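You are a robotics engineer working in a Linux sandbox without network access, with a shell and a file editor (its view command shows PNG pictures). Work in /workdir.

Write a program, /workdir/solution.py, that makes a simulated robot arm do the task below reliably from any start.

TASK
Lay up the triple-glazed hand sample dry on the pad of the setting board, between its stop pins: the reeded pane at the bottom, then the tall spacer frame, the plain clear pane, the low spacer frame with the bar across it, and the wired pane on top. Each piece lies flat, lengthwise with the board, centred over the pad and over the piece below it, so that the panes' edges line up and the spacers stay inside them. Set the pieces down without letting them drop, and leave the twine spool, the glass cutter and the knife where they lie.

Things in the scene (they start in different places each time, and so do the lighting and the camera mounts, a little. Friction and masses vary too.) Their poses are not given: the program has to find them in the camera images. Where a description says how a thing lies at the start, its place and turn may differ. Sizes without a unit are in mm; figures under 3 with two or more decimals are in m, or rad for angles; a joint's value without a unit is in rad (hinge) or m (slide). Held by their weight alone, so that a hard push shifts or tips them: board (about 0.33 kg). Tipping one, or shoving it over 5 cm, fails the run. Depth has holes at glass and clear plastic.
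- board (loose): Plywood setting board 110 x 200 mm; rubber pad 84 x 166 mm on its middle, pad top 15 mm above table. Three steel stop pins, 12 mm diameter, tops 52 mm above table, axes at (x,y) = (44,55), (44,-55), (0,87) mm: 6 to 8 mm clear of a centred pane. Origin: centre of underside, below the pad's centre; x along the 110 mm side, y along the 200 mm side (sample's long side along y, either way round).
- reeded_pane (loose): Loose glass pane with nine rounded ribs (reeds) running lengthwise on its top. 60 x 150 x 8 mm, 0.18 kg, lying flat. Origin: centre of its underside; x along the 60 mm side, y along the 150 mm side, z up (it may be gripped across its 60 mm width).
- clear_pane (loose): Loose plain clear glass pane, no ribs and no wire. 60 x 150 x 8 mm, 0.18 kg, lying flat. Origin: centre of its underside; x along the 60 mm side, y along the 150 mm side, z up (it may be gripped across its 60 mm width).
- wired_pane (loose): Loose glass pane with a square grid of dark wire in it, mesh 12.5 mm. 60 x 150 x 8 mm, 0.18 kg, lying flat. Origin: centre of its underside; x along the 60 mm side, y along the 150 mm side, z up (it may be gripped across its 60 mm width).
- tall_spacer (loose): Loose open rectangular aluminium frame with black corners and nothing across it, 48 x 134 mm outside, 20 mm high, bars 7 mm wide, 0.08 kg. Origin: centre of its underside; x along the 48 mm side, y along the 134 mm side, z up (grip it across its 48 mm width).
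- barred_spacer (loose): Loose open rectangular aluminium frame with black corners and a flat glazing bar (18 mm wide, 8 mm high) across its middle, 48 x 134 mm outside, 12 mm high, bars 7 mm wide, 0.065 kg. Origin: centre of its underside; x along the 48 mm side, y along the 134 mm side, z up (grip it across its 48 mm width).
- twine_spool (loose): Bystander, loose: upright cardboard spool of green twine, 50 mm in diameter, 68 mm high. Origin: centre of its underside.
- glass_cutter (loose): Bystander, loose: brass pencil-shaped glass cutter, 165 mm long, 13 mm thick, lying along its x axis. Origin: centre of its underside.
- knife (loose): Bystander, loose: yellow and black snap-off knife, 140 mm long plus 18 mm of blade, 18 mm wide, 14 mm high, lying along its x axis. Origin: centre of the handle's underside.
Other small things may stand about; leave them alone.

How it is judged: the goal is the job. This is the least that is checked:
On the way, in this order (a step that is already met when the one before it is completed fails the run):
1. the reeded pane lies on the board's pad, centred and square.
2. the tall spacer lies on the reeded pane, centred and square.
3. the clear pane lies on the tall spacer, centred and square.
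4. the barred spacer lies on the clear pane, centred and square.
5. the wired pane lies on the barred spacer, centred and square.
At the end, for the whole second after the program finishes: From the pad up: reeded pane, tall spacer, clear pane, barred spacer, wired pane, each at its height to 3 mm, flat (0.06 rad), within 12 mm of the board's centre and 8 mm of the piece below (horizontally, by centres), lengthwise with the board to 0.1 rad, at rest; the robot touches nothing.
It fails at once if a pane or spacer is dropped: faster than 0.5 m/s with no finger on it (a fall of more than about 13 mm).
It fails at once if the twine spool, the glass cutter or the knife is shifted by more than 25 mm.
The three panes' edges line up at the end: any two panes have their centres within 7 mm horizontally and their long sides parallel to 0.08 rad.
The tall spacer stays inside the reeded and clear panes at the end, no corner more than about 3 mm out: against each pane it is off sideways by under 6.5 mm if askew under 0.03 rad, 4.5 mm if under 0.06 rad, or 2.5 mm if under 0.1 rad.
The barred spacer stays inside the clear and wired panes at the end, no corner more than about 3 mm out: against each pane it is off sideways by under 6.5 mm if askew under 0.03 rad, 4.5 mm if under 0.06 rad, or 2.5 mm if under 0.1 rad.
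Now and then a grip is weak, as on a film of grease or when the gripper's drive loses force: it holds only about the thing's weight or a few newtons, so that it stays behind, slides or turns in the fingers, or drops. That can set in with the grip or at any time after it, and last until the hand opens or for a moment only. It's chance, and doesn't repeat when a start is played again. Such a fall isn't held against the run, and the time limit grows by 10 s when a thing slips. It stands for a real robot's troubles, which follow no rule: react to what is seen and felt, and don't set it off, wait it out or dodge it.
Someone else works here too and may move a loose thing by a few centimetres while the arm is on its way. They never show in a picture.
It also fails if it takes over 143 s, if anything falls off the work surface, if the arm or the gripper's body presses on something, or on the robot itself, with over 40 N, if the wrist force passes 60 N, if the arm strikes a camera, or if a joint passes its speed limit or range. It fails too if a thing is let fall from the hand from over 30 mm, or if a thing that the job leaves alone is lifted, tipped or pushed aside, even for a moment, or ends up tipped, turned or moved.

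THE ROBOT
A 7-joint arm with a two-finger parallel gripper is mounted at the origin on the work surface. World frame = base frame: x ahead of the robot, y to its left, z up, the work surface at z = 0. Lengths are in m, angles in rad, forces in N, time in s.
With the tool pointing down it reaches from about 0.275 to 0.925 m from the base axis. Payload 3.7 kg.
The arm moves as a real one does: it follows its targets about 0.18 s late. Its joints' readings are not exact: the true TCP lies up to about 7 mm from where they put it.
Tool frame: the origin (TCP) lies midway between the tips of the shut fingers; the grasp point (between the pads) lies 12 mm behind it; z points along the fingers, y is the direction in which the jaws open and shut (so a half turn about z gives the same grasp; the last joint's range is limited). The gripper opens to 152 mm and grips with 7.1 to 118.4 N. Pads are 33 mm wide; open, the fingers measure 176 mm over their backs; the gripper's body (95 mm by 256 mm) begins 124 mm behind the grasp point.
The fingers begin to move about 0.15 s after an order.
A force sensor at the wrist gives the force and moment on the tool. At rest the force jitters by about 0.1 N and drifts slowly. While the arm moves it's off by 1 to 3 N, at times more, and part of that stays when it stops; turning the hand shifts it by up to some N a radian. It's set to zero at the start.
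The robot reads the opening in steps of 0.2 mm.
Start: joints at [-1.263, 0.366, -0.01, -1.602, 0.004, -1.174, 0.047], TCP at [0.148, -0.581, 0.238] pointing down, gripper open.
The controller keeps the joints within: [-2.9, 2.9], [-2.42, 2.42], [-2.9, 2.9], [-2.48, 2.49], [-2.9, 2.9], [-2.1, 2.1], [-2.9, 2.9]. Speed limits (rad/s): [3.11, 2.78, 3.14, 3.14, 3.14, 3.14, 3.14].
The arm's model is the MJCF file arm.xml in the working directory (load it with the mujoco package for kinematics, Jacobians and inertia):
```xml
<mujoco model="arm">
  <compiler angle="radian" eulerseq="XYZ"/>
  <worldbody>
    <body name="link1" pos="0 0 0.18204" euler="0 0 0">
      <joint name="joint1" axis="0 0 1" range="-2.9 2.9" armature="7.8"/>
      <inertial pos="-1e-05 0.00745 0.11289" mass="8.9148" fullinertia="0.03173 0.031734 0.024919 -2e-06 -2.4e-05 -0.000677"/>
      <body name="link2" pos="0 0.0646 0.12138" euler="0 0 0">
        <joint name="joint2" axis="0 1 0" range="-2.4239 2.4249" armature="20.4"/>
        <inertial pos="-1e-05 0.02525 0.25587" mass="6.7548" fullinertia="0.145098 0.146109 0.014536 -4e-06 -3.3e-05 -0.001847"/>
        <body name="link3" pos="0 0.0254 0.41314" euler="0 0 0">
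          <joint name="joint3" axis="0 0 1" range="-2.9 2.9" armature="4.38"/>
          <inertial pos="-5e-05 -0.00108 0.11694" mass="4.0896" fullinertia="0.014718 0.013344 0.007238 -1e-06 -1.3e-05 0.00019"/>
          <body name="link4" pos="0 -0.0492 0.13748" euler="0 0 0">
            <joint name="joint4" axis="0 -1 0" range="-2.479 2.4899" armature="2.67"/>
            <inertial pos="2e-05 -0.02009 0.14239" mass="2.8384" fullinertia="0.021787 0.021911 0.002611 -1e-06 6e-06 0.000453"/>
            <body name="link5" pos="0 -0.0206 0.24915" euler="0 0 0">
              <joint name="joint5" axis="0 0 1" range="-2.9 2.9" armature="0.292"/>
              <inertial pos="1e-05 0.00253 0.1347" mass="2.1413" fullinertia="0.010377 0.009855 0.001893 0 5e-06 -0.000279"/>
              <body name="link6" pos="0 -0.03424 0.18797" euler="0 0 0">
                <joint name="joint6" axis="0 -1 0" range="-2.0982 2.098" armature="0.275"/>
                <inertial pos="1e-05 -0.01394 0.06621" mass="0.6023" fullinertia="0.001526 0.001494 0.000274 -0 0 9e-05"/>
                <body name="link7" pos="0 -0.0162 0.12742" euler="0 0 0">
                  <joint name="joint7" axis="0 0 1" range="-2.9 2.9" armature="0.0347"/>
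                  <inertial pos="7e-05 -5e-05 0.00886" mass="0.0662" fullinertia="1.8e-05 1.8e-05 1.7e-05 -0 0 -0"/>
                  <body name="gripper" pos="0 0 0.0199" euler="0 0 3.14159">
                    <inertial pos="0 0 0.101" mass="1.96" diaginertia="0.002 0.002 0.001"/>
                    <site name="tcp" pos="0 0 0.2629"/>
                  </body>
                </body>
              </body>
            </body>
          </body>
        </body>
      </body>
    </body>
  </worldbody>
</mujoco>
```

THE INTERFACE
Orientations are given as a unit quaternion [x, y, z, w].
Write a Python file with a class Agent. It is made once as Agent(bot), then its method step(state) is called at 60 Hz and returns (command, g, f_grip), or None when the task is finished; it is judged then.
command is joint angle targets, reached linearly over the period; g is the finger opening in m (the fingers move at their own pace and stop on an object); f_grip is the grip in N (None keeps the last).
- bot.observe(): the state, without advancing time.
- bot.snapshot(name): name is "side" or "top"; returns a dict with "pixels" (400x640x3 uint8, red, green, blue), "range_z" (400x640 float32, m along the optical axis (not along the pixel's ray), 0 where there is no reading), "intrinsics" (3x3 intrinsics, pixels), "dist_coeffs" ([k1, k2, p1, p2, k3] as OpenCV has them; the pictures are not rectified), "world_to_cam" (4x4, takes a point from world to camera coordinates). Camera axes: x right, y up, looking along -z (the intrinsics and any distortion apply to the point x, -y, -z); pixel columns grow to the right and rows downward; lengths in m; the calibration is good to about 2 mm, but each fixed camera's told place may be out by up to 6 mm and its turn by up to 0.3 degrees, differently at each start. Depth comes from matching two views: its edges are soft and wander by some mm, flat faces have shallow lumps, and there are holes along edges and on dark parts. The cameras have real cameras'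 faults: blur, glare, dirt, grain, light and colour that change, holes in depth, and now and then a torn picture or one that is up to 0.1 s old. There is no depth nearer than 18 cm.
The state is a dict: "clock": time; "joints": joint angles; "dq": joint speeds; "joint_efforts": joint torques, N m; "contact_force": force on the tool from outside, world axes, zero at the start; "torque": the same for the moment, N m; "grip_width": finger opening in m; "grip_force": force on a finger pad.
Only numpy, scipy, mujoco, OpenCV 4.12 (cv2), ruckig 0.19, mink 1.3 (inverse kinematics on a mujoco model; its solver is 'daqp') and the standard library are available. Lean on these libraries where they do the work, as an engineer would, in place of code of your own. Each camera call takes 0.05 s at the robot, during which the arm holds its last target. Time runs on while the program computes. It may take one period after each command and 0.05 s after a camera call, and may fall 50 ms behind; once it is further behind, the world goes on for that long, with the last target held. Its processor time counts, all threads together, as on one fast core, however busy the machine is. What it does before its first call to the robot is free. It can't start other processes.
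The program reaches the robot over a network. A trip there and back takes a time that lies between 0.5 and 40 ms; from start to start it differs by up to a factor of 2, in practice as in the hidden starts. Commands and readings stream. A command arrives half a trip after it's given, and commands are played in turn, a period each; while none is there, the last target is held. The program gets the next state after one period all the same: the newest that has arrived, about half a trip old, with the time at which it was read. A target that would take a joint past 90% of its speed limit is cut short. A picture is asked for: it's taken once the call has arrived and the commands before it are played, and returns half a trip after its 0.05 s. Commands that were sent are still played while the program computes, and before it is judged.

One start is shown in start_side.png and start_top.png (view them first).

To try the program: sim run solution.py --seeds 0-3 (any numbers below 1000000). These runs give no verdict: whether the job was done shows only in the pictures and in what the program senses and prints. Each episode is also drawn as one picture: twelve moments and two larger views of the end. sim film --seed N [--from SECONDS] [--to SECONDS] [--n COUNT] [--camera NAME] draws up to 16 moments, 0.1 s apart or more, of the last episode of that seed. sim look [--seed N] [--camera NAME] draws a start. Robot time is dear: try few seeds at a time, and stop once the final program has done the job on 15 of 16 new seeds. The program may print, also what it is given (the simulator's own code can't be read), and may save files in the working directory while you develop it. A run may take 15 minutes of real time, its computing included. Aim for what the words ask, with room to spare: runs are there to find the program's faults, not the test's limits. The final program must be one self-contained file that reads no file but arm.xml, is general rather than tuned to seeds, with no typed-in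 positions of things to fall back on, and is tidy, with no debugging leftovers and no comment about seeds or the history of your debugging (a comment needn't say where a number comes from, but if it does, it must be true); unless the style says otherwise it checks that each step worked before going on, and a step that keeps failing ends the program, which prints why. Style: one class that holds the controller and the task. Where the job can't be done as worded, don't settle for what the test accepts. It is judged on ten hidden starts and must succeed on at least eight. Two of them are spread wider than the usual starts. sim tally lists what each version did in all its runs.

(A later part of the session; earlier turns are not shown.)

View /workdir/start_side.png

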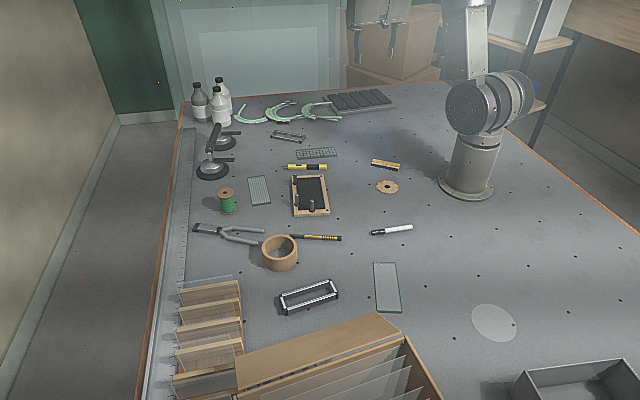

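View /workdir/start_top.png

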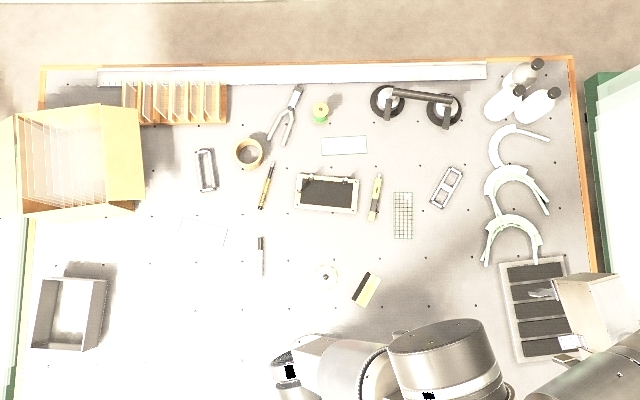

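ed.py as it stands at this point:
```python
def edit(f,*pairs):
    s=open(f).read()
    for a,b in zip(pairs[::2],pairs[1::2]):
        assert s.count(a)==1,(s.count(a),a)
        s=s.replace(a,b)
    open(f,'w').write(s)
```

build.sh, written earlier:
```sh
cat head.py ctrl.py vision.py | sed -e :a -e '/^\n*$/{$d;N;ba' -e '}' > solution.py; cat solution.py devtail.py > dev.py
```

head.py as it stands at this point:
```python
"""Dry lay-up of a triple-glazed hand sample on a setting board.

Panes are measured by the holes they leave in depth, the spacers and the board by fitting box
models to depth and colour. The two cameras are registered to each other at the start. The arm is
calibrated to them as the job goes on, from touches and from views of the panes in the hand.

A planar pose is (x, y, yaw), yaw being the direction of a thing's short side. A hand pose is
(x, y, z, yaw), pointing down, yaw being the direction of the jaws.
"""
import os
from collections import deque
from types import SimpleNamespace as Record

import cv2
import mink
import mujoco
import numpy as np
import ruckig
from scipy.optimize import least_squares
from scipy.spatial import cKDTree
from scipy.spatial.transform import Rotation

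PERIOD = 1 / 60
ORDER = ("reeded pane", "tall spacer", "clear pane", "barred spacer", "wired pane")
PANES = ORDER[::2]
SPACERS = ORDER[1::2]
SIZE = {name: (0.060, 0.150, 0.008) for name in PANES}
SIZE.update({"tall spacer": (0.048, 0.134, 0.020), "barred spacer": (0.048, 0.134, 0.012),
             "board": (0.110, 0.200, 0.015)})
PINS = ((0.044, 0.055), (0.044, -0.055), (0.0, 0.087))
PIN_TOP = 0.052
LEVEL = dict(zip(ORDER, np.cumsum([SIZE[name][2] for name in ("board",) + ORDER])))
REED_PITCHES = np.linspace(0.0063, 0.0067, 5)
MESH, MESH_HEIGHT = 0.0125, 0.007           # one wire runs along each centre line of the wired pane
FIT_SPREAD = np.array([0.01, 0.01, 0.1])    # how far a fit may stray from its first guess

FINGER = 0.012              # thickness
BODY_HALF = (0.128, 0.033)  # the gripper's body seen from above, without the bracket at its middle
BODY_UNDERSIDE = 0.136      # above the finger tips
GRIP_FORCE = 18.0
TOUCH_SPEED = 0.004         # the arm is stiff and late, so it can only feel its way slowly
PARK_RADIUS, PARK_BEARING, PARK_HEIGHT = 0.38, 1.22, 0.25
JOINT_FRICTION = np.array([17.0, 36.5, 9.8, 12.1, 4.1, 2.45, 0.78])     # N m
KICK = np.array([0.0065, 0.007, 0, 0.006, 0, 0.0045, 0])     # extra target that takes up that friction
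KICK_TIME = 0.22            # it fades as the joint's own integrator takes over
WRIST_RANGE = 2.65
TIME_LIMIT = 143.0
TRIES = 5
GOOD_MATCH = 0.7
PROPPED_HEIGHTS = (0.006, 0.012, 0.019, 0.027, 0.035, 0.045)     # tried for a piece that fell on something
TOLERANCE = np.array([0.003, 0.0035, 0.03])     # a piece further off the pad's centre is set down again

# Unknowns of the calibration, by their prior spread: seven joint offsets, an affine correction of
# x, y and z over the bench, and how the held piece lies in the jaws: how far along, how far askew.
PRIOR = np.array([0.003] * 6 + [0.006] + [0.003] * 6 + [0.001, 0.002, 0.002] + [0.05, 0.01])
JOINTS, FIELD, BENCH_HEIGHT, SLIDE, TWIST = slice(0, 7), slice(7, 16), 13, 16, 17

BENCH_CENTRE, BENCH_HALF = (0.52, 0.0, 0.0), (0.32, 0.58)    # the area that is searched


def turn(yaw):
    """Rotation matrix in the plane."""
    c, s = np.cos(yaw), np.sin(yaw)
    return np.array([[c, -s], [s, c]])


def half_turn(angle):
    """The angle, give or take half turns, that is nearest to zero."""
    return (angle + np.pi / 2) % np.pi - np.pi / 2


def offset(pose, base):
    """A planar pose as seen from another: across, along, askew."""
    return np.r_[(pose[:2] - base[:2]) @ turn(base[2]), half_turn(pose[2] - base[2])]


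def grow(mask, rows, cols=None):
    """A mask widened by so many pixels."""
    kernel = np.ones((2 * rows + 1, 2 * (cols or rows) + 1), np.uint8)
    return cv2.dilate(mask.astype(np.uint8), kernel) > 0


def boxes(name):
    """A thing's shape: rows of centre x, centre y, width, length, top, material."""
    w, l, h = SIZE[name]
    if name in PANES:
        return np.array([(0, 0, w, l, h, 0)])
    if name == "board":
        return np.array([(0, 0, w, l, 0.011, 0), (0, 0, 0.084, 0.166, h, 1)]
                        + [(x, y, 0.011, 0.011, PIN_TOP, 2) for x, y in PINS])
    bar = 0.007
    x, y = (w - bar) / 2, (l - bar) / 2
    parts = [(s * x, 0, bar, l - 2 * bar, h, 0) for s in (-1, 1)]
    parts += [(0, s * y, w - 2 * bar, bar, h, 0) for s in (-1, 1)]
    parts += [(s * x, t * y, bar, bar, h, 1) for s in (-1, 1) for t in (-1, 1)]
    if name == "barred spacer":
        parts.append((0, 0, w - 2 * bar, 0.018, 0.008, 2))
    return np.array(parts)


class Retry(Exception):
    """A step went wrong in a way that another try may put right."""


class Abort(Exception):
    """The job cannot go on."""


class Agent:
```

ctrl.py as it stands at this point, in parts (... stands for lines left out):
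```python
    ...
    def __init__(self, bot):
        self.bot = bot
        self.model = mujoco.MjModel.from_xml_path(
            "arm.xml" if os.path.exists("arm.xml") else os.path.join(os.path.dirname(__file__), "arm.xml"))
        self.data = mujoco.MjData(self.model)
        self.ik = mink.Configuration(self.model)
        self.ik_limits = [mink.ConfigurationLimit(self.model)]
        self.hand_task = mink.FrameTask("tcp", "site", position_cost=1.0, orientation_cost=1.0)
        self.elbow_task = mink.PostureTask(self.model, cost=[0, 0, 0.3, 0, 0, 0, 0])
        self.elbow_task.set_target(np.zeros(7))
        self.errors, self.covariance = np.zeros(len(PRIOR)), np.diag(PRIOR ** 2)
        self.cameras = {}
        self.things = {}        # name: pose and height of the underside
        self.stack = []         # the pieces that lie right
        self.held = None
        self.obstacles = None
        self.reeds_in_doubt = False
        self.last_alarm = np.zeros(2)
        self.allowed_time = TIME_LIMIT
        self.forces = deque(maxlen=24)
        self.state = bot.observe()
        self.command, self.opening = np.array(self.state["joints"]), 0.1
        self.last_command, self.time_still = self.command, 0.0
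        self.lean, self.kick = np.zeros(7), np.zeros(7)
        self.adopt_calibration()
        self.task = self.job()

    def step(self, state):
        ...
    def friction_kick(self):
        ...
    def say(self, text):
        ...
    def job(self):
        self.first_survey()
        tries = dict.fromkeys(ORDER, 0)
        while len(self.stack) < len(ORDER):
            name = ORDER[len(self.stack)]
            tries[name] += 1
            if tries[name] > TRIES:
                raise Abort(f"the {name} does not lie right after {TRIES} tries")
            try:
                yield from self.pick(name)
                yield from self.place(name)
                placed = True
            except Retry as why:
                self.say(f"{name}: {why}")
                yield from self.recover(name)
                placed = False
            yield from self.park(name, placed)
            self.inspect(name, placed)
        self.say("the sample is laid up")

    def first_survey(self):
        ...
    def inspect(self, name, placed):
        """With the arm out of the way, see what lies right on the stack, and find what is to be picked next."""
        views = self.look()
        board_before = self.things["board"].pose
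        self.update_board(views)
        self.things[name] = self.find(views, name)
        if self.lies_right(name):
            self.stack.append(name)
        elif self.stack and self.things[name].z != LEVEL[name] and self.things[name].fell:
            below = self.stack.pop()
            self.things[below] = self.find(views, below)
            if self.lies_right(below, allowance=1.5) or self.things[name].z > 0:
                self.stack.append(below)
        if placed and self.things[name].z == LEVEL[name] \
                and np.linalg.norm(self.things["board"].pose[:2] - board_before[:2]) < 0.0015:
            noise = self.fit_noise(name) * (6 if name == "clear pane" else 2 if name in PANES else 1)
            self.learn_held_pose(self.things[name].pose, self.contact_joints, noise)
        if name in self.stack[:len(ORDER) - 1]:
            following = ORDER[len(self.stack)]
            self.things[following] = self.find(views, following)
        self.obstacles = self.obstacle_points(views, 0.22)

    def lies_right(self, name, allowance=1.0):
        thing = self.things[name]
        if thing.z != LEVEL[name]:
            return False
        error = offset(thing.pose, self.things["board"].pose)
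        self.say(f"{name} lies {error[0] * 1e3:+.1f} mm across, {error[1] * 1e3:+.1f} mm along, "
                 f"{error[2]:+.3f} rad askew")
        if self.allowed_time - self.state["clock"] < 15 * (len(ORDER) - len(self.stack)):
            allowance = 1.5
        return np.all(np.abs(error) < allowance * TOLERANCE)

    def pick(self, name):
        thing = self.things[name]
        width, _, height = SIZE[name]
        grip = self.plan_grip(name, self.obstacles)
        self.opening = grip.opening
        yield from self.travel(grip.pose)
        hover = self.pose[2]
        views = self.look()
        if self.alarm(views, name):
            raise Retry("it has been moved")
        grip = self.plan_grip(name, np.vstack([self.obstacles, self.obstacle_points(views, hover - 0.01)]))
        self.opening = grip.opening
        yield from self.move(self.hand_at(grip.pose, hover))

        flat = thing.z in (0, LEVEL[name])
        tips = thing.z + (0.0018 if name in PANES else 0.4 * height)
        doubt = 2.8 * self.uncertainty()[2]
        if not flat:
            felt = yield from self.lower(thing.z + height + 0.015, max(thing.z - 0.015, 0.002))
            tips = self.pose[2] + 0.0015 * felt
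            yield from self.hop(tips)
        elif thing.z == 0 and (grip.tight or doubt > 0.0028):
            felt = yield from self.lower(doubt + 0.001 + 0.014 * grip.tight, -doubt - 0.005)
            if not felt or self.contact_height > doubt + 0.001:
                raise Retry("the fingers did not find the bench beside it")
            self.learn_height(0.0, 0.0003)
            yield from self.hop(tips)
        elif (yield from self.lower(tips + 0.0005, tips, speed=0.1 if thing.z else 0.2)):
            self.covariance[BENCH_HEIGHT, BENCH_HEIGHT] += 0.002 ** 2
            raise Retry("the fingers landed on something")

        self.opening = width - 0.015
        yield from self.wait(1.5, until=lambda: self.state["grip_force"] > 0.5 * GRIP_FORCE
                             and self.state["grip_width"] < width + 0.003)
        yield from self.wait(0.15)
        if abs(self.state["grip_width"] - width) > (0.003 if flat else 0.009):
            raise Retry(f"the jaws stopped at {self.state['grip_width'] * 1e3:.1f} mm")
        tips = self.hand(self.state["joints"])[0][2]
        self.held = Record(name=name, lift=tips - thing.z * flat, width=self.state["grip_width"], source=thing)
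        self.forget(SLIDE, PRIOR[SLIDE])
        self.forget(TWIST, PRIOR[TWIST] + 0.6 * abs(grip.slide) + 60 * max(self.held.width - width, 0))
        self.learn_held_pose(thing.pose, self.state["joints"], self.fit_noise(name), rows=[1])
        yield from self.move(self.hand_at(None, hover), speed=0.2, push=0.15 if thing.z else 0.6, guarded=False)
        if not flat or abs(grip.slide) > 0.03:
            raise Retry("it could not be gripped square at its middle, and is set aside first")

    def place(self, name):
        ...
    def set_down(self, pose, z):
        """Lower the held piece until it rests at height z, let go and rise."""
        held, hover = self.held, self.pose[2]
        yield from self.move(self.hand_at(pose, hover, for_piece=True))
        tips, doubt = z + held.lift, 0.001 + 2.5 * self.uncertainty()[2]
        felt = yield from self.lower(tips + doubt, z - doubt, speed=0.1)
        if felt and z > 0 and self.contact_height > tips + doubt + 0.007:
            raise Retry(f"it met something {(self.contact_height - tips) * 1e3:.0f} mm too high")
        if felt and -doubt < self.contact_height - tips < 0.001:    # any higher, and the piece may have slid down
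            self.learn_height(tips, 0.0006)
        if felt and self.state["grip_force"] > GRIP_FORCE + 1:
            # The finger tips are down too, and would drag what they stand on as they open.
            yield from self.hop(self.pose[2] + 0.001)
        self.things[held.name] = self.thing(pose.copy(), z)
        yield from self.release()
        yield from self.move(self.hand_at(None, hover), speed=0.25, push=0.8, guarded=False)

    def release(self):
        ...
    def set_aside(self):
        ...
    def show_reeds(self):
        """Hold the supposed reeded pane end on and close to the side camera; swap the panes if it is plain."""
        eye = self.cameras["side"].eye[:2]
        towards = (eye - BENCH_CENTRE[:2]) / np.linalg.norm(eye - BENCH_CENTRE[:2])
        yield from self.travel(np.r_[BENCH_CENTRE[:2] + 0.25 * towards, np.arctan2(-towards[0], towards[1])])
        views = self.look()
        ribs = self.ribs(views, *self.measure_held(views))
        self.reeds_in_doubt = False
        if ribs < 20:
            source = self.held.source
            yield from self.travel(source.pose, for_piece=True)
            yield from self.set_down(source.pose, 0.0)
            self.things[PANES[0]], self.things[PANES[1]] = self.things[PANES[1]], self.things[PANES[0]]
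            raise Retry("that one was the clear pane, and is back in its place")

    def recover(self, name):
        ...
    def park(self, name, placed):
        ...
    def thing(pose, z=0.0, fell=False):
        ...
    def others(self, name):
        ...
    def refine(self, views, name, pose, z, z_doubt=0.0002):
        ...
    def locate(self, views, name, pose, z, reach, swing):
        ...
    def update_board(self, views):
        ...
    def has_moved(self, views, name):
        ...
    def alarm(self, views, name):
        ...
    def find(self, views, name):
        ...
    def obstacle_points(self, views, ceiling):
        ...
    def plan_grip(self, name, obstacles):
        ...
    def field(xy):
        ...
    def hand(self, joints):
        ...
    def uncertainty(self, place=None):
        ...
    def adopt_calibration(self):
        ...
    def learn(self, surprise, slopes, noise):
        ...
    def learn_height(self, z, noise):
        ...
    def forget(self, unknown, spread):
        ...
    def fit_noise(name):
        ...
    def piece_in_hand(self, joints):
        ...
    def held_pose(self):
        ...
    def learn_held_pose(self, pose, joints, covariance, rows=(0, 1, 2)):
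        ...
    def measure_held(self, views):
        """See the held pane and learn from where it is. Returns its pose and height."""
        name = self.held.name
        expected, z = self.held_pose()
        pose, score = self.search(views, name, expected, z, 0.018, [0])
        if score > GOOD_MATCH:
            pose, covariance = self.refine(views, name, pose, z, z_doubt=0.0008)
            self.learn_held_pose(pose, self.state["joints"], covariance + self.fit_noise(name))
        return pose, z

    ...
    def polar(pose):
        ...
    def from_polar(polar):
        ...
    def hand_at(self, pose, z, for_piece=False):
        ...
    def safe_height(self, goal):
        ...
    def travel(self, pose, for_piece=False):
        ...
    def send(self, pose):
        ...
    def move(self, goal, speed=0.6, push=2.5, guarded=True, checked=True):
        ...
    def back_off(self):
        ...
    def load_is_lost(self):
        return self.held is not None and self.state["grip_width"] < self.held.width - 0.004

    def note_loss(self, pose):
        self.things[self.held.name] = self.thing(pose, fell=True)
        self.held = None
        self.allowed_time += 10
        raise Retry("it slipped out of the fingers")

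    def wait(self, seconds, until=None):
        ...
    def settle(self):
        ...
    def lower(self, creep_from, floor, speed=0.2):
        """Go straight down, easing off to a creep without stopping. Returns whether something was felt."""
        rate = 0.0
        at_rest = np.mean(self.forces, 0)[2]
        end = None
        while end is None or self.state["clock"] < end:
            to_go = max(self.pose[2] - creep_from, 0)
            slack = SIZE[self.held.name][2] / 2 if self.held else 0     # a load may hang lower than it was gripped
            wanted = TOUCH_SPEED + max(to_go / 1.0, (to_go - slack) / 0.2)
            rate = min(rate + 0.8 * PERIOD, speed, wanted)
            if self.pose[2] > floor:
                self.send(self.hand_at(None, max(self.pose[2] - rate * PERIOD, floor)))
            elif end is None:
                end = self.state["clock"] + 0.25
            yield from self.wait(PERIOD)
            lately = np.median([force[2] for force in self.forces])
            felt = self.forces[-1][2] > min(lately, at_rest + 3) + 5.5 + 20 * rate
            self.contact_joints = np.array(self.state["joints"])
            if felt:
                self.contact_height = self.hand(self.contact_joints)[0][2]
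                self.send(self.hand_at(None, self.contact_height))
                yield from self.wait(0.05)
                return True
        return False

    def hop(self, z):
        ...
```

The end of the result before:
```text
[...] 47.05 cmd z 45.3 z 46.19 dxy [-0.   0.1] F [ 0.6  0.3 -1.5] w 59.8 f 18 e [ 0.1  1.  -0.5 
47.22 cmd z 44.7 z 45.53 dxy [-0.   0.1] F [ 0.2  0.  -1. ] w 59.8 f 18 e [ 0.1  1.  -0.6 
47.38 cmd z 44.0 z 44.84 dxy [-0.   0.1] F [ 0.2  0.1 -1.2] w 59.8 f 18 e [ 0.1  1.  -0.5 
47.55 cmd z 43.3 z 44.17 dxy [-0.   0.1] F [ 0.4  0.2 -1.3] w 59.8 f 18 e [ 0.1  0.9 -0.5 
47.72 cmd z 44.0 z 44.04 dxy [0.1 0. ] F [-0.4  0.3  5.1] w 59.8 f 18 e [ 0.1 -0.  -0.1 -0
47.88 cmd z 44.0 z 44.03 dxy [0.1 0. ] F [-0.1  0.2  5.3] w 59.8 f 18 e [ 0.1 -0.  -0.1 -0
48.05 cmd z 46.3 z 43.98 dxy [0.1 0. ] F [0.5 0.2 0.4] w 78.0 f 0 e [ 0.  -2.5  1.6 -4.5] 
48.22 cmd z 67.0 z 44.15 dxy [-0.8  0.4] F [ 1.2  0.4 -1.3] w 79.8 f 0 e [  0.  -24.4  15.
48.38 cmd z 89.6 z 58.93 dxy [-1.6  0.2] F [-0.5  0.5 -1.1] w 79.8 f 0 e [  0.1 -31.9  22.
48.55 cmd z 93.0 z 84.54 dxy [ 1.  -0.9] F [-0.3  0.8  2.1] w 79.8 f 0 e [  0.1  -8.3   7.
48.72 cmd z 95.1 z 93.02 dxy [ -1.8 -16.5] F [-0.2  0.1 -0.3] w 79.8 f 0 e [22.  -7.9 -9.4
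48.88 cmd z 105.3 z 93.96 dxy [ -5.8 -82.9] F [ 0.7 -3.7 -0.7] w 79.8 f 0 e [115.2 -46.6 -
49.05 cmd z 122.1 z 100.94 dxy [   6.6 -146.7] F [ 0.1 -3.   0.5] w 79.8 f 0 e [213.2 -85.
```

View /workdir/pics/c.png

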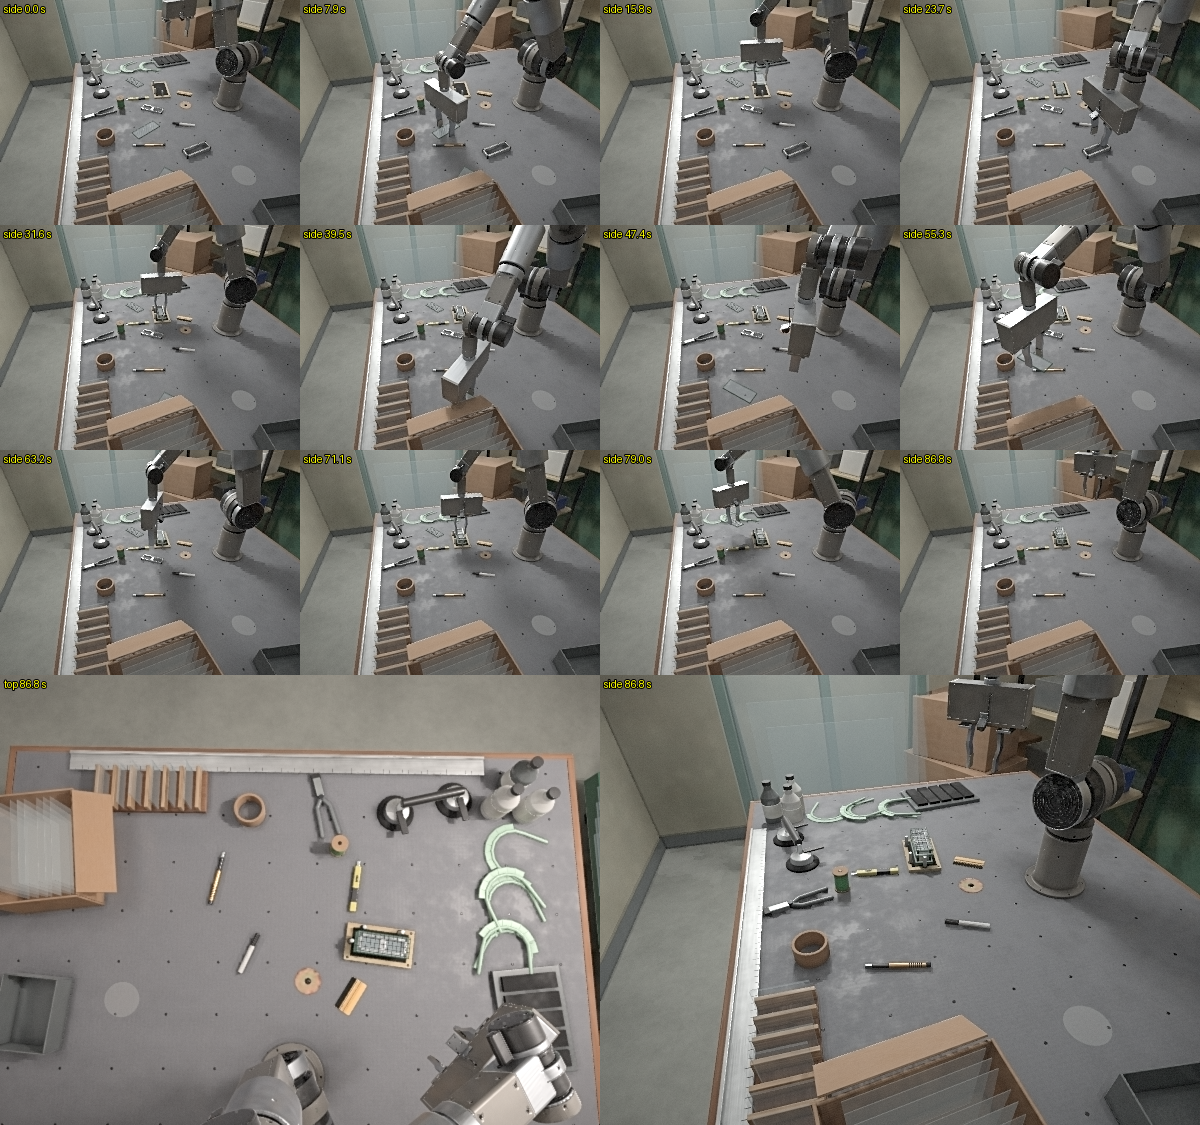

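```bash
cd /workdir; python - <<'E'
import pickle,numpy as np,glob
for f in sorted(glob.glob('data/r????.log')):
    L=np.array(pickle.load(open(f,'rb')));w=L[:,11]*1e3;g=L[:,12];o=L[:,13]*1e3
    hold=(abs(o-45)<.01)|(abs(o-33)<.01);i=np.nonzero(hold)[0]
    for s in np.split(i,np.nonzero(np.diff(i)>1)[0]+1):
        k=s[np.argmax(g[s]>15):][8:];ch=[(float(round(L[j,0]-L[k[0],0],2)),float(round(w[j],1)),int(g[j]),int(L[j,-2]*1e3)) for j in k if abs(w[j]-w[j-1])>.1 or abs(g[j]-g[j-1])>3]
        if len(ch)>0 and (abs(w[k]-w[k[0]]).max()>.1 or g[k].min()<15):print(f,round(L[k[0],0],1),'w0 %.1f z0 %.1f'%(w[k[0]],L[k[0],-2]*1e3),len(ch),ch[:7])
E
```

```text
data/r1156.log 9.4 w0 59.8 z0 1.3 2 [(0.53, 59.8, 14, 31), (0.62, 59.6, 18, 46)]
data/r2583.log 10.7 w0 59.8 z0 1.2 16 [(0.07, 59.8, 10, 1), (0.08, 60.0, 8, 1), (0.32, 59.8, 6, 3), (0.35, 59.6, 5, 5), (0.37, 57.5, 0, 7), (0.38, 53.8, 0, 8), (0.4, 51.1, 0, 10)]
data/r2583.log 47.1 w0 59.8 z0 1.8 17 [(0.03, 59.8, 13, 1), (0.05, 59.8, 8, 1), (0.07, 60.0, 6, 1), (0.32, 59.8, 5, 4), (0.35, 59.6, 4, 6), (0.37, 56.1, 0, 7), (0.38, 52.9, 0, 9)]
data/r3302.log 29.4 w0 47.8 z0 8.0 4 [(0.48, 47.8, 10, 27), (0.5, 48.1, 7, 30), (0.57, 47.8, 5, 42), (0.58, 47.8, 17, 46)]
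data/r3302.log 65.2 w0 47.8 z0 4.9 10 [(1.05, 47.8, 13, 85), (1.07, 47.8, 7, 85), (1.13, 46.9, 20, 87), (1.15, 46.5, 25, 88), (1.17, 46.0, 30, 88), (4.23, 46.0, 33, 60), (4.25, 46.0, 37, 60)]
data/r3975.log 43.3 w0 59.8 z0 1.9 14 [(0.32, 59.6, 17, 4), (0.33, 59.3, 17, 5), (0.35, 58.4, 17, 6), (0.37, 54.5, 0, 8), (0.38, 51.8, 0, 9), (0.4, 49.7, 0, 11), (0.42, 48.3, 0, 13)]
data/r9214.log 13.6 w0 59.8 z0 1.2 1 [(2.64, 59.3, 18, 95)]
data/r9214.log 55.1 w0 47.8 z0 4.9 7 [(2.02, 47.8, 10, 96), (2.03, 47.8, 6, 96), (2.05, 48.1, 4, 96), (2.07, 47.8, 4, 96), (2.1, 47.2, 20, 96), (2.12, 46.7, 26, 96), (2.13, 46.5, 25, 96)]
```

```bash
cd /workdir; cat > e6.py <<'E'
from ed import edit
def swap(f,start,end,new):
    s=open(f).read();a=s.index(start);b=s.index(end,a) if end else len(s);open(f,'w').write(s[:a]+new+s[b:])
edit('head.py','import os\n','','''TOLERANCE = np.array([0.003, 0.0035, 0.03])     # a piece further off the pad's centre is set down again
''','''# A piece that lies further than this from centred and square (across, along, askew) is set down again.
TOLERANCE = {name: np.array([0.0022, 0.0027 if name in PANES else 0.0035, 0.022]) for name in ORDER}
''','TRIES = 5','TRIES = 6')
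edit('ctrl.py','''mujoco.MjModel.from_xml_path(
            "arm.xml" if os.path.exists("arm.xml") else os.path.join(os.path.dirname(__file__), "arm.xml"))''','''mujoco.MjModel.from_xml_path("arm.xml")''',
'''        self.reeds_in_doubt = False
        self.last''','''        self.reeds_in_doubt = self.stack_in_doubt = False
        self.tries = dict.fromkeys(ORDER, 0)
        self.contact_joints = self.contact_height = None
        self.last''',
'''        tries = dict.fromkeys(ORDER, 0)
        while''','''        while''','''            tries[name] += 1
            if tries[name] >''','''            self.tries[name] += 1
            if self.tries[name] >''',
'''        elif self.stack and self.things[name].z != LEVEL[name] and self.things[name].fell:
            below = self.stack.pop()
            self.things[below] = self.find(views, below)
            if self.lies_right(below, allowance=1.5) or self.things[name].z > 0:
                self.stack.append(below)
''','''        elif self.stack_in_doubt and self.things[name].z == 0:
            self.recheck_stack(views)
''',
'''    def lies_right(self, name, allowance=1.0):''','''    def recheck_stack(self, views):
        """After a fall, strike off the list whatever has been knocked out of place."""
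        self.stack_in_doubt = False
        while self.stack:
            name = self.stack.pop()
            self.things[name] = self.find(views, name)
            if self.lies_right(name, lenient=True):
                self.stack.append(name)
            if self.things[name].z == LEVEL[name]:
                return

    def lies_right(self, name, lenient=False):''',
'''        if self.allowed_time - self.state["clock"] < 15 * (len(ORDER) - len(self.stack)):
            allowance = 1.5
        return np.all(np.abs(error) < allowance * TOLERANCE)''','''        hurried = self.allowed_time - self.state["clock"] < 15 * (len(ORDER) - len(self.stack))
        return np.all(np.abs(error) < TOLERANCE[name] * (1.5 if lenient or hurried or self.tries[name] > 3 else 1))''',
'''width=self.state["grip_width"], source=thing)''','''width=self.state["grip_width"], source=thing,
                           shifted=False)''',
'''        if not flat or abs(grip.slide) > 0.03:
            raise Retry("it could not be gripped square at its middle, and is set aside first")''','''        if thing.fell and thing.z > 0 or abs(grip.slide) > 0.03:
            raise Retry("it is set aside first, to be gripped afresh")''',
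'''        if felt and z > 0 and self.contact_height > tips + doubt + 0.007:''','''        if felt and self.contact_height > tips + doubt + (0.007 if z else 0.02):''',
'''        if felt and -doubt < self.contact_height - tips < 0.001:    # any higher, and the piece may have slid down''','''        if felt and not held.shifted and -doubt < self.contact_height - tips < 0.001:''',
'''        name = self.held.name
        expected, z = self.held_pose()
''','''        name = self.held.name
        expected, z = self.held_pose()
        if self.held.shifted:
            if not self.stack:
                raise Retry("it has shifted in the fingers, and is set aside to be gripped afresh")
            return expected, z
''',
'''        return self.held is not None and self.state["grip_width"] < self.held.width - 0.004
''','''        """Watch the grip. Any flicker in it is noted, as the piece may then hang lower than it did."""
        if self.held is None:
            return False
        width = self.state["grip_width"]
        self.held.shifted |= abs(width - self.held.width) > 0.00035 or self.state["grip_force"] < 0.85 * GRIP_FORCE
        return width < self.opening + 0.004
''',
'''        self.allowed_time += 10
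''','''        self.stack_in_doubt = True
        self.allowed_time += 10
''',
'''                yield from self.wait(0.05)
                return True
''','''                yield from self.wait(0.08)
                if self.forces[-1][2] > at_rest + 2.5:
                    return True
                rate, end = 0.0, None
''')
E
python e6.py; sh build.sh; cat head.py ctrl.py | sed -n 20,520p
```

```text
from scipy.spatial.transform import Rotation

PERIOD = 1 / 60
ORDER = ("reeded pane", "tall spacer", "clear pane", "barred spacer", "wired pane")
PANES = ORDER[::2]
SPACERS = ORDER[1::2]
SIZE = {name: (0.060, 0.150, 0.008) for name in PANES}
SIZE.update({"tall spacer": (0.048, 0.134, 0.020), "barred spacer": (0.048, 0.134, 0.012),
             "board": (0.110, 0.200, 0.015)})
PINS = ((0.044, 0.055), (0.044, -0.055), (0.0, 0.087))
PIN_TOP = 0.052
LEVEL = dict(zip(ORDER, np.cumsum([SIZE[name][2] for name in ("board",) + ORDER])))
REED_PITCHES = np.linspace(0.0063, 0.0067, 5)
MESH, MESH_HEIGHT = 0.0125, 0.007           # one wire runs along each centre line of the wired pane
FIT_SPREAD = np.array([0.01, 0.01, 0.1])    # how far a fit may stray from its first guess

FINGER = 0.012              # thickness
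BODY_HALF = (0.128, 0.033)  # the gripper's body seen from above, without the bracket at its middle
BODY_UNDERSIDE = 0.136      # above the finger tips
GRIP_FORCE = 18.0
TOUCH_SPEED = 0.004         # the arm is stiff and late, so it can only feel its way slowly
PARK_RADIUS, PARK_BEARING, PARK_HEIGHT = 0.38, 1.22, 0.25
JOINT_FRICTION = np.array([17.0, 36.5, 9.8, 12.1, 4.1, 2.45, 0.78])     # N m
KICK = np.array([0.0065, 0.007, 0, 0.006, 0, 0.0045, 0])     # extra target that takes up that friction
KICK_TIME = 0.22            # it fades as the joint's own integrator takes over
WRIST_RANGE = 2.65
TIME_LIMIT = 143.0
TRIES = 6
GOOD_MATCH = 0.7
PROPPED_HEIGHTS = (0.006, 0.012, 0.019, 0.027, 0.035, 0.045)     # tried for a piece that fell on something
# A piece that lies further than this from centred and square (across, along, askew) is set down again.
TOLERANCE = {name: np.array([0.0022, 0.0027 if name in PANES else 0.0035, 0.022]) for name in ORDER}

# Unknowns of the calibration, by their prior spread: seven joint offsets, an affine correction of
# x, y and z over the bench, and how the held piece lies in the jaws: how far along, how far askew.
PRIOR = np.array([0.003] * 6 + [0.006] + [0.003] * 6 + [0.001, 0.002, 0.002] + [0.05, 0.01])
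JOINTS, FIELD, BENCH_HEIGHT, SLIDE, TWIST = slice(0, 7), slice(7, 16), 13, 16, 17

BENCH_CENTRE, BENCH_HALF = (0.52, 0.0, 0.0), (0.32, 0.58)    # the area that is searched


def turn(yaw):
    """Rotation matrix in the plane."""
    c, s = np.cos(yaw), np.sin(yaw)
    return np.array([[c, -s], [s, c]])


def half_turn(angle):
    """The angle, give or take half turns, that is nearest to zero."""
    return (angle + np.pi / 2) % np.pi - np.pi / 2


def offset(pose, base):
    """A planar pose as seen from another: across, along, askew."""
    return np.r_[(pose[:2] - base[:2]) @ turn(base[2]), half_turn(pose[2] - base[2])]


def grow(mask, rows, cols=None):
    """A mask widened by so many pixels."""
    kernel = np.ones((2 * rows + 1, 2 * (cols or rows) + 1), np.uint8)
    return cv2.dilate(mask.astype(np.uint8), kernel) > 0


def boxes(name):
    """A thing's shape: rows of centre x, centre y, width, length, top, material."""
    w, l, h = SIZE[name]
    if name in PANES:
        return np.array([(0, 0, w, l, h, 0)])
    if name == "board":
        return np.array([(0, 0, w, l, 0.011, 0), (0, 0, 0.084, 0.166, h, 1)]
                        + [(x, y, 0.011, 0.011, PIN_TOP, 2) for x, y in PINS])
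    bar = 0.007
    x, y = (w - bar) / 2, (l - bar) / 2
    parts = [(s * x, 0, bar, l - 2 * bar, h, 0) for s in (-1, 1)]
    parts += [(0, s * y, w - 2 * bar, bar, h, 0) for s in (-1, 1)]
    parts += [(s * x, t * y, bar, bar, h, 1) for s in (-1, 1) for t in (-1, 1)]
    if name == "barred spacer":
        parts.append((0, 0, w - 2 * bar, 0.018, 0.008, 2))
    return np.array(parts)


class Retry(Exception):
    """A step went wrong in a way that another try may put right."""


class Abort(Exception):
    """The job cannot go on."""


class Agent:
    """Controller and task. The task is a generator that is advanced once per control period."""

    def __init__(self, bot):
        self.bot = bot
        self.model = mujoco.MjModel.from_xml_path("arm.xml")
        self.data = mujoco.MjData(self.model)
        self.ik = mink.Configuration(self.model)
        self.ik_limits = [mink.ConfigurationLimit(self.model)]
        self.hand_task = mink.FrameTask("tcp", "site", position_cost=1.0, orientation_cost=1.0)
        self.elbow_task = mink.PostureTask(self.model, cost=[0, 0, 0.3, 0, 0, 0, 0])
        self.elbow_task.set_target(np.zeros(7))
        self.errors, self.covariance = np.zeros(len(PRIOR)), np.diag(PRIOR ** 2)
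        self.cameras = {}
        self.things = {}        # name: pose and height of the underside
        self.stack = []         # the pieces that lie right
        self.held = None
        self.obstacles = None
        self.reeds_in_doubt = self.stack_in_doubt = False
        self.tries = dict.fromkeys(ORDER, 0)
        self.contact_joints = self.contact_height = None
        self.last_alarm = np.zeros(2)
        self.allowed_time = TIME_LIMIT
        self.forces = deque(maxlen=24)
        self.state = bot.observe()
        self.command, self.opening = np.array(self.state["joints"]), 0.1
        self.last_command, self.time_still = self.command, 0.0
        self.lean, self.kick = np.zeros(7), np.zeros(7)
        self.adopt_calibration()
        self.task = self.job()

    def step(self, state):
        self.state = state
        self.forces.append(np.array(state["contact_force"]))
        try:
            next(self.task)
        except StopIteration:
            return None
        except Abort as why:
            self.say(f"giving up: {why}")
            return None
        return self.command + self.friction_kick(), self.opening, GRIP_FORCE

    def friction_kick(self):
        """A joint that reverses sticks until its torque has crossed its friction; this hastens that."""
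        change, self.last_command = self.command - self.last_command, self.command
        self.time_still = self.time_still + PERIOD if not change.any() else 0.0
        if self.time_still > 0.35 and np.abs(self.kick).max() < 0.001:
            self.data.qpos[:] = self.state["joints"]
            mujoco.mj_forward(self.model, self.data)
            self.lean = np.clip((self.state["joint_efforts"] - self.data.qfrc_bias) / JOINT_FRICTION, -1, 1)
        lean = np.clip(self.lean + change / 0.0004, -1, 1)
        self.kick = self.kick * np.exp(-PERIOD / KICK_TIME) + KICK * (lean - self.lean)
        self.lean = lean
        return self.kick

    def say(self, text):
        print(f"{self.state['clock']:6.1f} s  {text}")

    # ------------------------------------------------------------------ the job

    def job(self):
        self.first_survey()
        while len(self.stack) < len(ORDER):
            name = ORDER[len(self.stack)]
            self.tries[name] += 1
            if self.tries[name] > TRIES:
                raise Abort(f"the {name} does not lie right after {TRIES} tries")
            try:
                yield from self.pick(name)
                yield from self.place(name)
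                placed = True
            except Retry as why:
                self.say(f"{name}: {why}")
                yield from self.recover(name)
                placed = False
            yield from self.park(name, placed)
            self.inspect(name, placed)
        self.say("the sample is laid up")

    def first_survey(self):
        """Register the cameras and find everything."""
        for _ in range(TRIES):
            self.cameras = {}
            views = self.look()
            told = [(view.cam.eye, view.cam.R) for view in views]
            self.register(views, told, [])
            self.things = {}
            for name in PANES + ("board",) + SPACERS:
                pose, score = self.locate(views[:1], name, np.array(BENCH_CENTRE), 0.0, BENCH_HALF, 1.5)
                if score < GOOD_MATCH:
                    break
                self.things[name] = self.thing(self.fit_pane(views[:1], pose, 0.0)[0] if name in PANES else pose)
            else:
                break
        else:
            raise Abort(f"cannot find the {name}")
        self.register(views, told, [self.things[name].pose for name in PANES])
        panes = sorted((self.fit_pane(views, self.things[name].pose, 0.0)[0] for name in PANES),
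                       key=lambda pose: self.wires(views, pose))
        ribs = [self.ribs(views, pose, 0.0) for pose in panes[:2]]
        reeded = int(np.argmax(ribs))
        self.reeds_in_doubt = max(ribs) < 15 + 3 * min(ribs)
        for name, pose in zip(PANES, (panes[reeded], panes[1 - reeded], panes[2])):
            self.things[name].pose = pose
        self.update_board(views)
        self.obstacles = self.obstacle_points(views, 0.22)

    def inspect(self, name, placed):
        """With the arm out of the way, see what lies right on the stack, and find what is to be picked next."""
        views = self.look()
        board_before = self.things["board"].pose
        self.update_board(views)
        self.things[name] = self.find(views, name)
        if self.lies_right(name):
            self.stack.append(name)
        elif self.stack_in_doubt and self.things[name].z == 0:
            self.recheck_stack(views)
        if placed and self.things[name].z == LEVEL[name] \
                and np.linalg.norm(self.things["board"].pose[:2] - board_before[:2]) < 0.0015:
            noise = self.fit_noise(name) * (6 if name == "clear pane" else 2 if name in PANES else 1)
            self.learn_held_pose(self.things[name].pose, self.contact_joints, noise)
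        if name in self.stack[:len(ORDER) - 1]:
            following = ORDER[len(self.stack)]
            self.things[following] = self.find(views, following)
        self.obstacles = self.obstacle_points(views, 0.22)

    def recheck_stack(self, views):
        """After a fall, strike off the list whatever has been knocked out of place."""
        self.stack_in_doubt = False
        while self.stack:
            name = self.stack.pop()
            self.things[name] = self.find(views, name)
            if self.lies_right(name, lenient=True):
                self.stack.append(name)
            if self.things[name].z == LEVEL[name]:
                return

    def lies_right(self, name, lenient=False):
        thing = self.things[name]
        if thing.z != LEVEL[name]:
            return False
        error = offset(thing.pose, self.things["board"].pose)
        self.say(f"{name} lies {error[0] * 1e3:+.1f} mm across, {error[1] * 1e3:+.1f} mm along, "
                 f"{error[2]:+.3f} rad askew")
        hurried = self.allowed_time - self.state["clock"] < 15 * (len(ORDER) - len(self.stack))
        return np.all(np.abs(error) < TOLERANCE[name] * (1.5 if lenient or hurried or self.tries[name] > 3 else 1))

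    def pick(self, name):
        thing = self.things[name]
        width, _, height = SIZE[name]
        grip = self.plan_grip(name, self.obstacles)
        self.opening = grip.opening
        yield from self.travel(grip.pose)
        hover = self.pose[2]
        views = self.look()
        if self.alarm(views, name):
            raise Retry("it has been moved")
        grip = self.plan_grip(name, np.vstack([self.obstacles, self.obstacle_points(views, hover - 0.01)]))
        self.opening = grip.opening
        yield from self.move(self.hand_at(grip.pose, hover))

        flat = thing.z in (0, LEVEL[name])
        tips = thing.z + (0.0018 if name in PANES else 0.4 * height)
        doubt = 2.8 * self.uncertainty()[2]
        if not flat:
            felt = yield from self.lower(thing.z + height + 0.015, max(thing.z - 0.015, 0.002))
            tips = self.pose[2] + 0.0015 * felt
            yield from self.hop(tips)
        elif thing.z == 0 and (grip.tight or doubt > 0.0028):
            felt = yield from self.lower(doubt + 0.001 + 0.014 * grip.tight, -doubt - 0.005)
            if not felt or self.contact_height > doubt + 0.001:
                raise Retry("the fingers did not find the bench beside it")
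            self.learn_height(0.0, 0.0003)
            yield from self.hop(tips)
        elif (yield from self.lower(tips + 0.0005, tips, speed=0.1 if thing.z else 0.2)):
            self.covariance[BENCH_HEIGHT, BENCH_HEIGHT] += 0.002 ** 2
            raise Retry("the fingers landed on something")

        self.opening = width - 0.015
        yield from self.wait(1.5, until=lambda: self.state["grip_force"] > 0.5 * GRIP_FORCE
                             and self.state["grip_width"] < width + 0.003)
        yield from self.wait(0.15)
        if abs(self.state["grip_width"] - width) > (0.003 if flat else 0.009):
            raise Retry(f"the jaws stopped at {self.state['grip_width'] * 1e3:.1f} mm")
        tips = self.hand(self.state["joints"])[0][2]
        self.held = Record(name=name, lift=tips - thing.z * flat, width=self.state["grip_width"], source=thing,
                           shifted=False)
        self.forget(SLIDE, PRIOR[SLIDE])
        self.forget(TWIST, PRIOR[TWIST] + 0.6 * abs(grip.slide) + 60 * max(self.held.width - width, 0))
        self.learn_held_pose(thing.pose, self.state["joints"], self.fit_noise(name), rows=[1])
        yield from self.move(self.hand_at(None, hover), speed=0.2, push=0.15 if thing.z else 0.6, guarded=False)
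        if thing.fell and thing.z > 0 or abs(grip.slide) > 0.03:
            raise Retry("it is set aside first, to be gripped afresh")

    def place(self, name):
        board = self.things["board"]
        if name in PANES and self.held.source.z == 0:
            yield from self.settle()
            self.measure_held(self.look())
        if self.reeds_in_doubt:
            yield from self.show_reeds()
        calibrating = not self.stack and self.uncertainty(board.pose)[:2].max() > 0.0012
        if calibrating:
            yield from self.travel(board.pose + (0, 0, np.pi / 2))
            self.measure_held(self.look())
        for _ in range(TRIES):
            yield from self.travel(board.pose, for_piece=True)
            views = self.look()
            if calibrating:
                self.measure_held(views)
            if not self.alarm(views, "board"):
                break
            self.say("the board has been moved")
            yield from self.park(name, placed=False)
            self.update_board(self.look())
        else:
            raise Abort("the board does not stay where it is")
        yield from self.set_down(board.pose, LEVEL[name])

    def set_down(self, pose, z):
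        """Lower the held piece until it rests at height z, let go and rise."""
        held, hover = self.held, self.pose[2]
        yield from self.move(self.hand_at(pose, hover, for_piece=True))
        tips, doubt = z + held.lift, 0.001 + 2.5 * self.uncertainty()[2]
        felt = yield from self.lower(tips + doubt, z - doubt, speed=0.1)
        if felt and self.contact_height > tips + doubt + (0.007 if z else 0.02):
            raise Retry(f"it met something {(self.contact_height - tips) * 1e3:.0f} mm too high")
        if felt and not held.shifted and -doubt < self.contact_height - tips < 0.001:
            self.learn_height(tips, 0.0006)
        if felt and self.state["grip_force"] > GRIP_FORCE + 1:
            # The finger tips are down too, and would drag what they stand on as they open.
            yield from self.hop(self.pose[2] + 0.001)
        self.things[held.name] = self.thing(pose.copy(), z)
        yield from self.release()
        yield from self.move(self.hand_at(None, hover), speed=0.25, push=0.8, guarded=False)

    def release(self):
        self.held, self.opening = None, max(self.opening, self.state["grip_width"] + 0.02)
        yield from self.wait(1.0, until=lambda: self.state["grip_width"] > self.opening - 0.012)

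    def set_aside(self):
        """Put the held piece down on a free part of the bench."""
        spots = np.mgrid[0.36:0.66:0.02, -0.36:0.37:0.02].reshape(2, -1).T
        room = cKDTree(self.obstacles[:, :2]).query(spots, k=4)[0][:, -1]
        room[np.hypot(*spots.T) < 0.42] = 0
        spot = spots[np.argmax(np.minimum(room, 0.1) - 0.02 * np.linalg.norm(spots - self.pose[:2], axis=1))]
        pose = np.r_[spot, self.pose[3]]
        yield from self.travel(pose, for_piece=True)
        yield from self.set_down(pose, 0.0)

    def show_reeds(self):
        """Hold the supposed reeded pane end on and close to the side camera; swap the panes if it is plain."""
        eye = self.cameras["side"].eye[:2]
        towards = (eye - BENCH_CENTRE[:2]) / np.linalg.norm(eye - BENCH_CENTRE[:2])
        yield from self.travel(np.r_[BENCH_CENTRE[:2] + 0.25 * towards, np.arctan2(-towards[0], towards[1])])
        views = self.look()
        ribs = self.ribs(views, *self.measure_held(views))
        self.reeds_in_doubt = False
        if ribs < 20:
            source = self.held.source
            yield from self.travel(source.pose, for_piece=True)
            yield from self.set_down(source.pose, 0.0)
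            self.things[PANES[0]], self.things[PANES[1]] = self.things[PANES[1]], self.things[PANES[0]]
            raise Retry("that one was the clear pane, and is back in its place")

    def recover(self, name):
        """After a step has gone wrong, get the hand empty and clear of everything."""
        if self.held is None and self.state["grip_force"] > 0.5 * GRIP_FORCE and self.pose[2] < 0.07:
            yield from self.release()
        yield from self.move(self.hand_at(None, max(self.pose[2], 0.085)), speed=0.15, push=0.6,
                             guarded=False, checked=False)
        if self.held is not None:
            try:
                yield from self.set_aside()
            except Retry as why:
                self.say(f"{name}: {why}")
                if self.held is not None:
                    raise Abort(f"cannot put the {name} down")

    def park(self, name, placed):
        """Take the arm out of both cameras' way, on the side that makes the trips shortest."""
        following = ORDER[min(ORDER.index(name) + placed, len(ORDER) - 1)]
        side = np.sign(self.pose[1] + self.things[following].pose[1]) or 1
        goal = self.from_polar([PARK_RADIUS, side * PARK_BEARING, PARK_HEIGHT, self.polar(self.pose)[3]])
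        yield from self.move(self.hand_at(None, max(self.pose[2], self.safe_height(goal))), guarded=False)
        yield from self.move(goal, guarded=False)
        yield from self.wait(0.1)

    # ------------------------------------------------------------------ keeping track of things

    @staticmethod
    def thing(pose, z=0.0, fell=False):
        """Where a thing lies: its planar pose, the height of its underside, and whether it fell there."""
        return Record(pose=pose, z=z, fell=fell)

    def others(self, name):
        """The things of the same kind, which could be taken for this one."""
        kind = PANES if name in PANES else SPACERS if name in SPACERS else ()
        return [thing for other, thing in self.things.items() if other != name and other in kind]

    def refine(self, views, name, pose, z, z_doubt=0.0002):
        if name in PANES:
            others = [(other.pose, other.z) for other in self.others(name)]
            pose, covariance = self.fit_pane(views, pose, z, others, z_doubt)
            return self.fit_mesh(views, pose, z) if name == PANES[2] and z == LEVEL[name] else pose, covariance
        covers = []
        if name == "board":
            covers = [(thing.pose, thing.z + SIZE[other][2] - 0.008)
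                      for other, thing in self.things.items() if thing.z > 0]
            if self.held is not None:
                covers.append(self.held_pose())
        return self.fit_solid(views, name, pose, z, covers)

    def locate(self, views, name, pose, z, reach, swing):
        """Search around a pose, coarsely and then finely. Returns pose and score."""
        coarse = views if z == LEVEL.get(name) else views[:1]
        pose = self.search(coarse, name, pose, z, reach, np.arange(-swing, swing + 0.01, 0.15))[0]
        flips = (0, np.pi) if name == "board" else (0,)
        return self.search(views, name, pose, z, 0.012, np.add.outer(flips, (-0.06, 0, 0.06)).ravel())

    def update_board(self, views):
        """Measure the board again. What lies on it has moved with it."""
        board = self.things["board"]
        pose = board.pose
        if self.has_moved(views, "board"):
            pose, score = self.search(views, "board", board.pose, 0.0, 0.08, np.arange(-0.6, 0.61, 0.06))
            if score < 0.5:
                raise Abort("the board is lost")
        pose = self.refine(views, "board", pose, 0.0)[0]
        if np.linalg.norm(pose[:2] - board.pose[:2]) > 0.003:
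            for thing in self.things.values():
                if thing.z in LEVEL.values():
                    place = offset(thing.pose, board.pose)
                    thing.pose = np.r_[pose[:2] + turn(pose[2]) @ place[:2], pose[2] + place[2]]
            pose = self.refine(views, "board", pose, 0.0)[0]
        board.pose = pose

    def has_moved(self, views, name):
        thing = self.things[name]
        if thing.z > 0:
            return thing.z == LEVEL[name] and self.has_moved(views, "board")
        if name in PANES:
            bare = [~(view.glass | self.hidden(view, 0.02))[self.pixels_near(view, name, thing.pose, 0.004, -0.005)]
                    for view in views]
            return np.concatenate(bare).sum() > 15
        here = self.search(views, name, thing.pose, 0.0, 0.004, [0])[1]
        return self.search(views, name, thing.pose, 0.0, 0.06, np.arange(-0.45, 0.5, 0.15))[1] > here + 0.03

    def alarm(self, views, name):
        """Whether a thing that the hand half hides seems to have moved, unless a clear look has just denied it."""
        place = self.things[name].pose[:2]
        if np.linalg.norm(place - self.last_alarm) < 0.003 or not self.has_moved(views, name):
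            return False
        self.last_alarm = place
        return True

    def find(self, views, name):
        """Measure a piece. If it is not where it was left, look all over the bench and on top of things."""
        thing = self.things[name]
        z, score = thing.z, 0.0
        if not thing.fell:
            pose, score = self.locate(views, name, thing.pose, z, *((0.06, 0.6) if z == 0 else (0.015, 0.15)))
            if z == LEVEL[name] and score < self.search(views, name, thing.pose, z, 0.001, [0])[1] + 0.015:
                pose = thing.pose
        if score < GOOD_MATCH:
            board = self.things["board"].pose
            options = [(*self.locate(views, name, np.array(BENCH_CENTRE), 0.0, BENCH_HALF, 1.5), 0.0)]
            if name == ORDER[len(self.stack)]:
                options.append((*self.locate(views, name, board, LEVEL[name], 0.02, 0.3), LEVEL[name]))
            pose, score, z = max(options, key=lambda option: option[1])
            if score < GOOD_MATCH + 0.1:
                options += [(*self.locate(views, name, thing.pose, z, 0.15, 1.5), z) for z in PROPPED_HEIGHTS]
                pose, score, z = max(options, key=lambda option: option[1] - 0.04 * (option[2] in PROPPED_HEIGHTS))
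            if score < GOOD_MATCH:
                raise Abort(f"the {name} is lost")
        return self.thing(self.refine(views, name, pose, z)[0], z, thing.fell)

    def obstacle_points(self, views, ceiling):
        """Points seen from above that lie below a ceiling, unless the side camera sees through them."""
        view, side = views
        height = cv2.medianBlur(view.height, 3)
        for name in PANES:
            if self.things[name].z == 0:
                height[self.pixels_near(view, name, self.things[name].pose, 0.008, -0.001)] = 0.008
        index = np.nonzero((height > 0.0055) & ~self.hidden(view, ceiling) & ~grow(view.height > 0.22, 4))
        points = np.c_[self.on_plane(view.cam, index, height[index][:, None]), height[index]]
        points = points[np.all(np.abs(points[:, :2] - BENCH_CENTRE[:2]) < np.add(BENCH_HALF, (0.0, 0.1)), 1)]
        solid = grow(side.glass | (cv2.medianBlur(side.height, 3) > 0.0045), 1)
        pixels = np.round(self.project(side.cam, points[:, :2], points[:, 2])[:, ::-1]).astype(int)
        return points[solid[tuple(np.clip(pixels, 0, np.subtract(solid.shape, 1)).T)]]

    def plan_grip(self, name, obstacles):
        """Choose the place along a piece and the opening that leave fingers and body the most room."""
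        thing = self.things[name]
        width, length, height = SIZE[name]
        doubt = self.uncertainty(thing.pose)[:2].max()
        wanted = 0.006 + 2.2 * doubt
        x, y = ((obstacles[:, :2] - thing.pose[:2]) @ turn(thing.pose[2])).T
        z = obstacles[:, 2] - thing.z
        foreign = (np.abs(x) > width / 2 + (0.007 if name in PANES else 0.012)) & (z > 0.003)
        options = []
        for slide in (0, 0.012, -0.012, 0.024, -0.024, 0.05, -0.05):
            beside = foreign & (np.abs(y - slide) < 0.022 + doubt)
            gaps = np.array([np.sort(np.r_[side * x[beside & (side * x > 0)], 1, 1, 1])[2] for side in (1, -1)])
            room = np.clip((gaps - width / 2 - FINGER) / 2, 0.003, wanted)
            below = (np.abs(x) < BODY_HALF[0] + 0.005) & (np.abs(y - slide) < BODY_HALF[1] + 0.005)
            clash = max(np.sort(np.r_[z[below], 0, 0, 0])[-3] - BODY_UNDERSIDE + 0.005, 0)
            cost = 4 * slide ** 2 + max(0.8 * wanted - room.min(), 0) + 3 * clash
            options.append(Record(
                cost=cost, clash=clash, opening=width + room.sum(), slide=slide, tight=room.min() < 0.001 + 2.2 * doubt,
                pose=np.r_[thing.pose[:2] + turn(thing.pose[2]) @ ((room[0] - room[1]) / 2, slide), thing.pose[2]]))
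```

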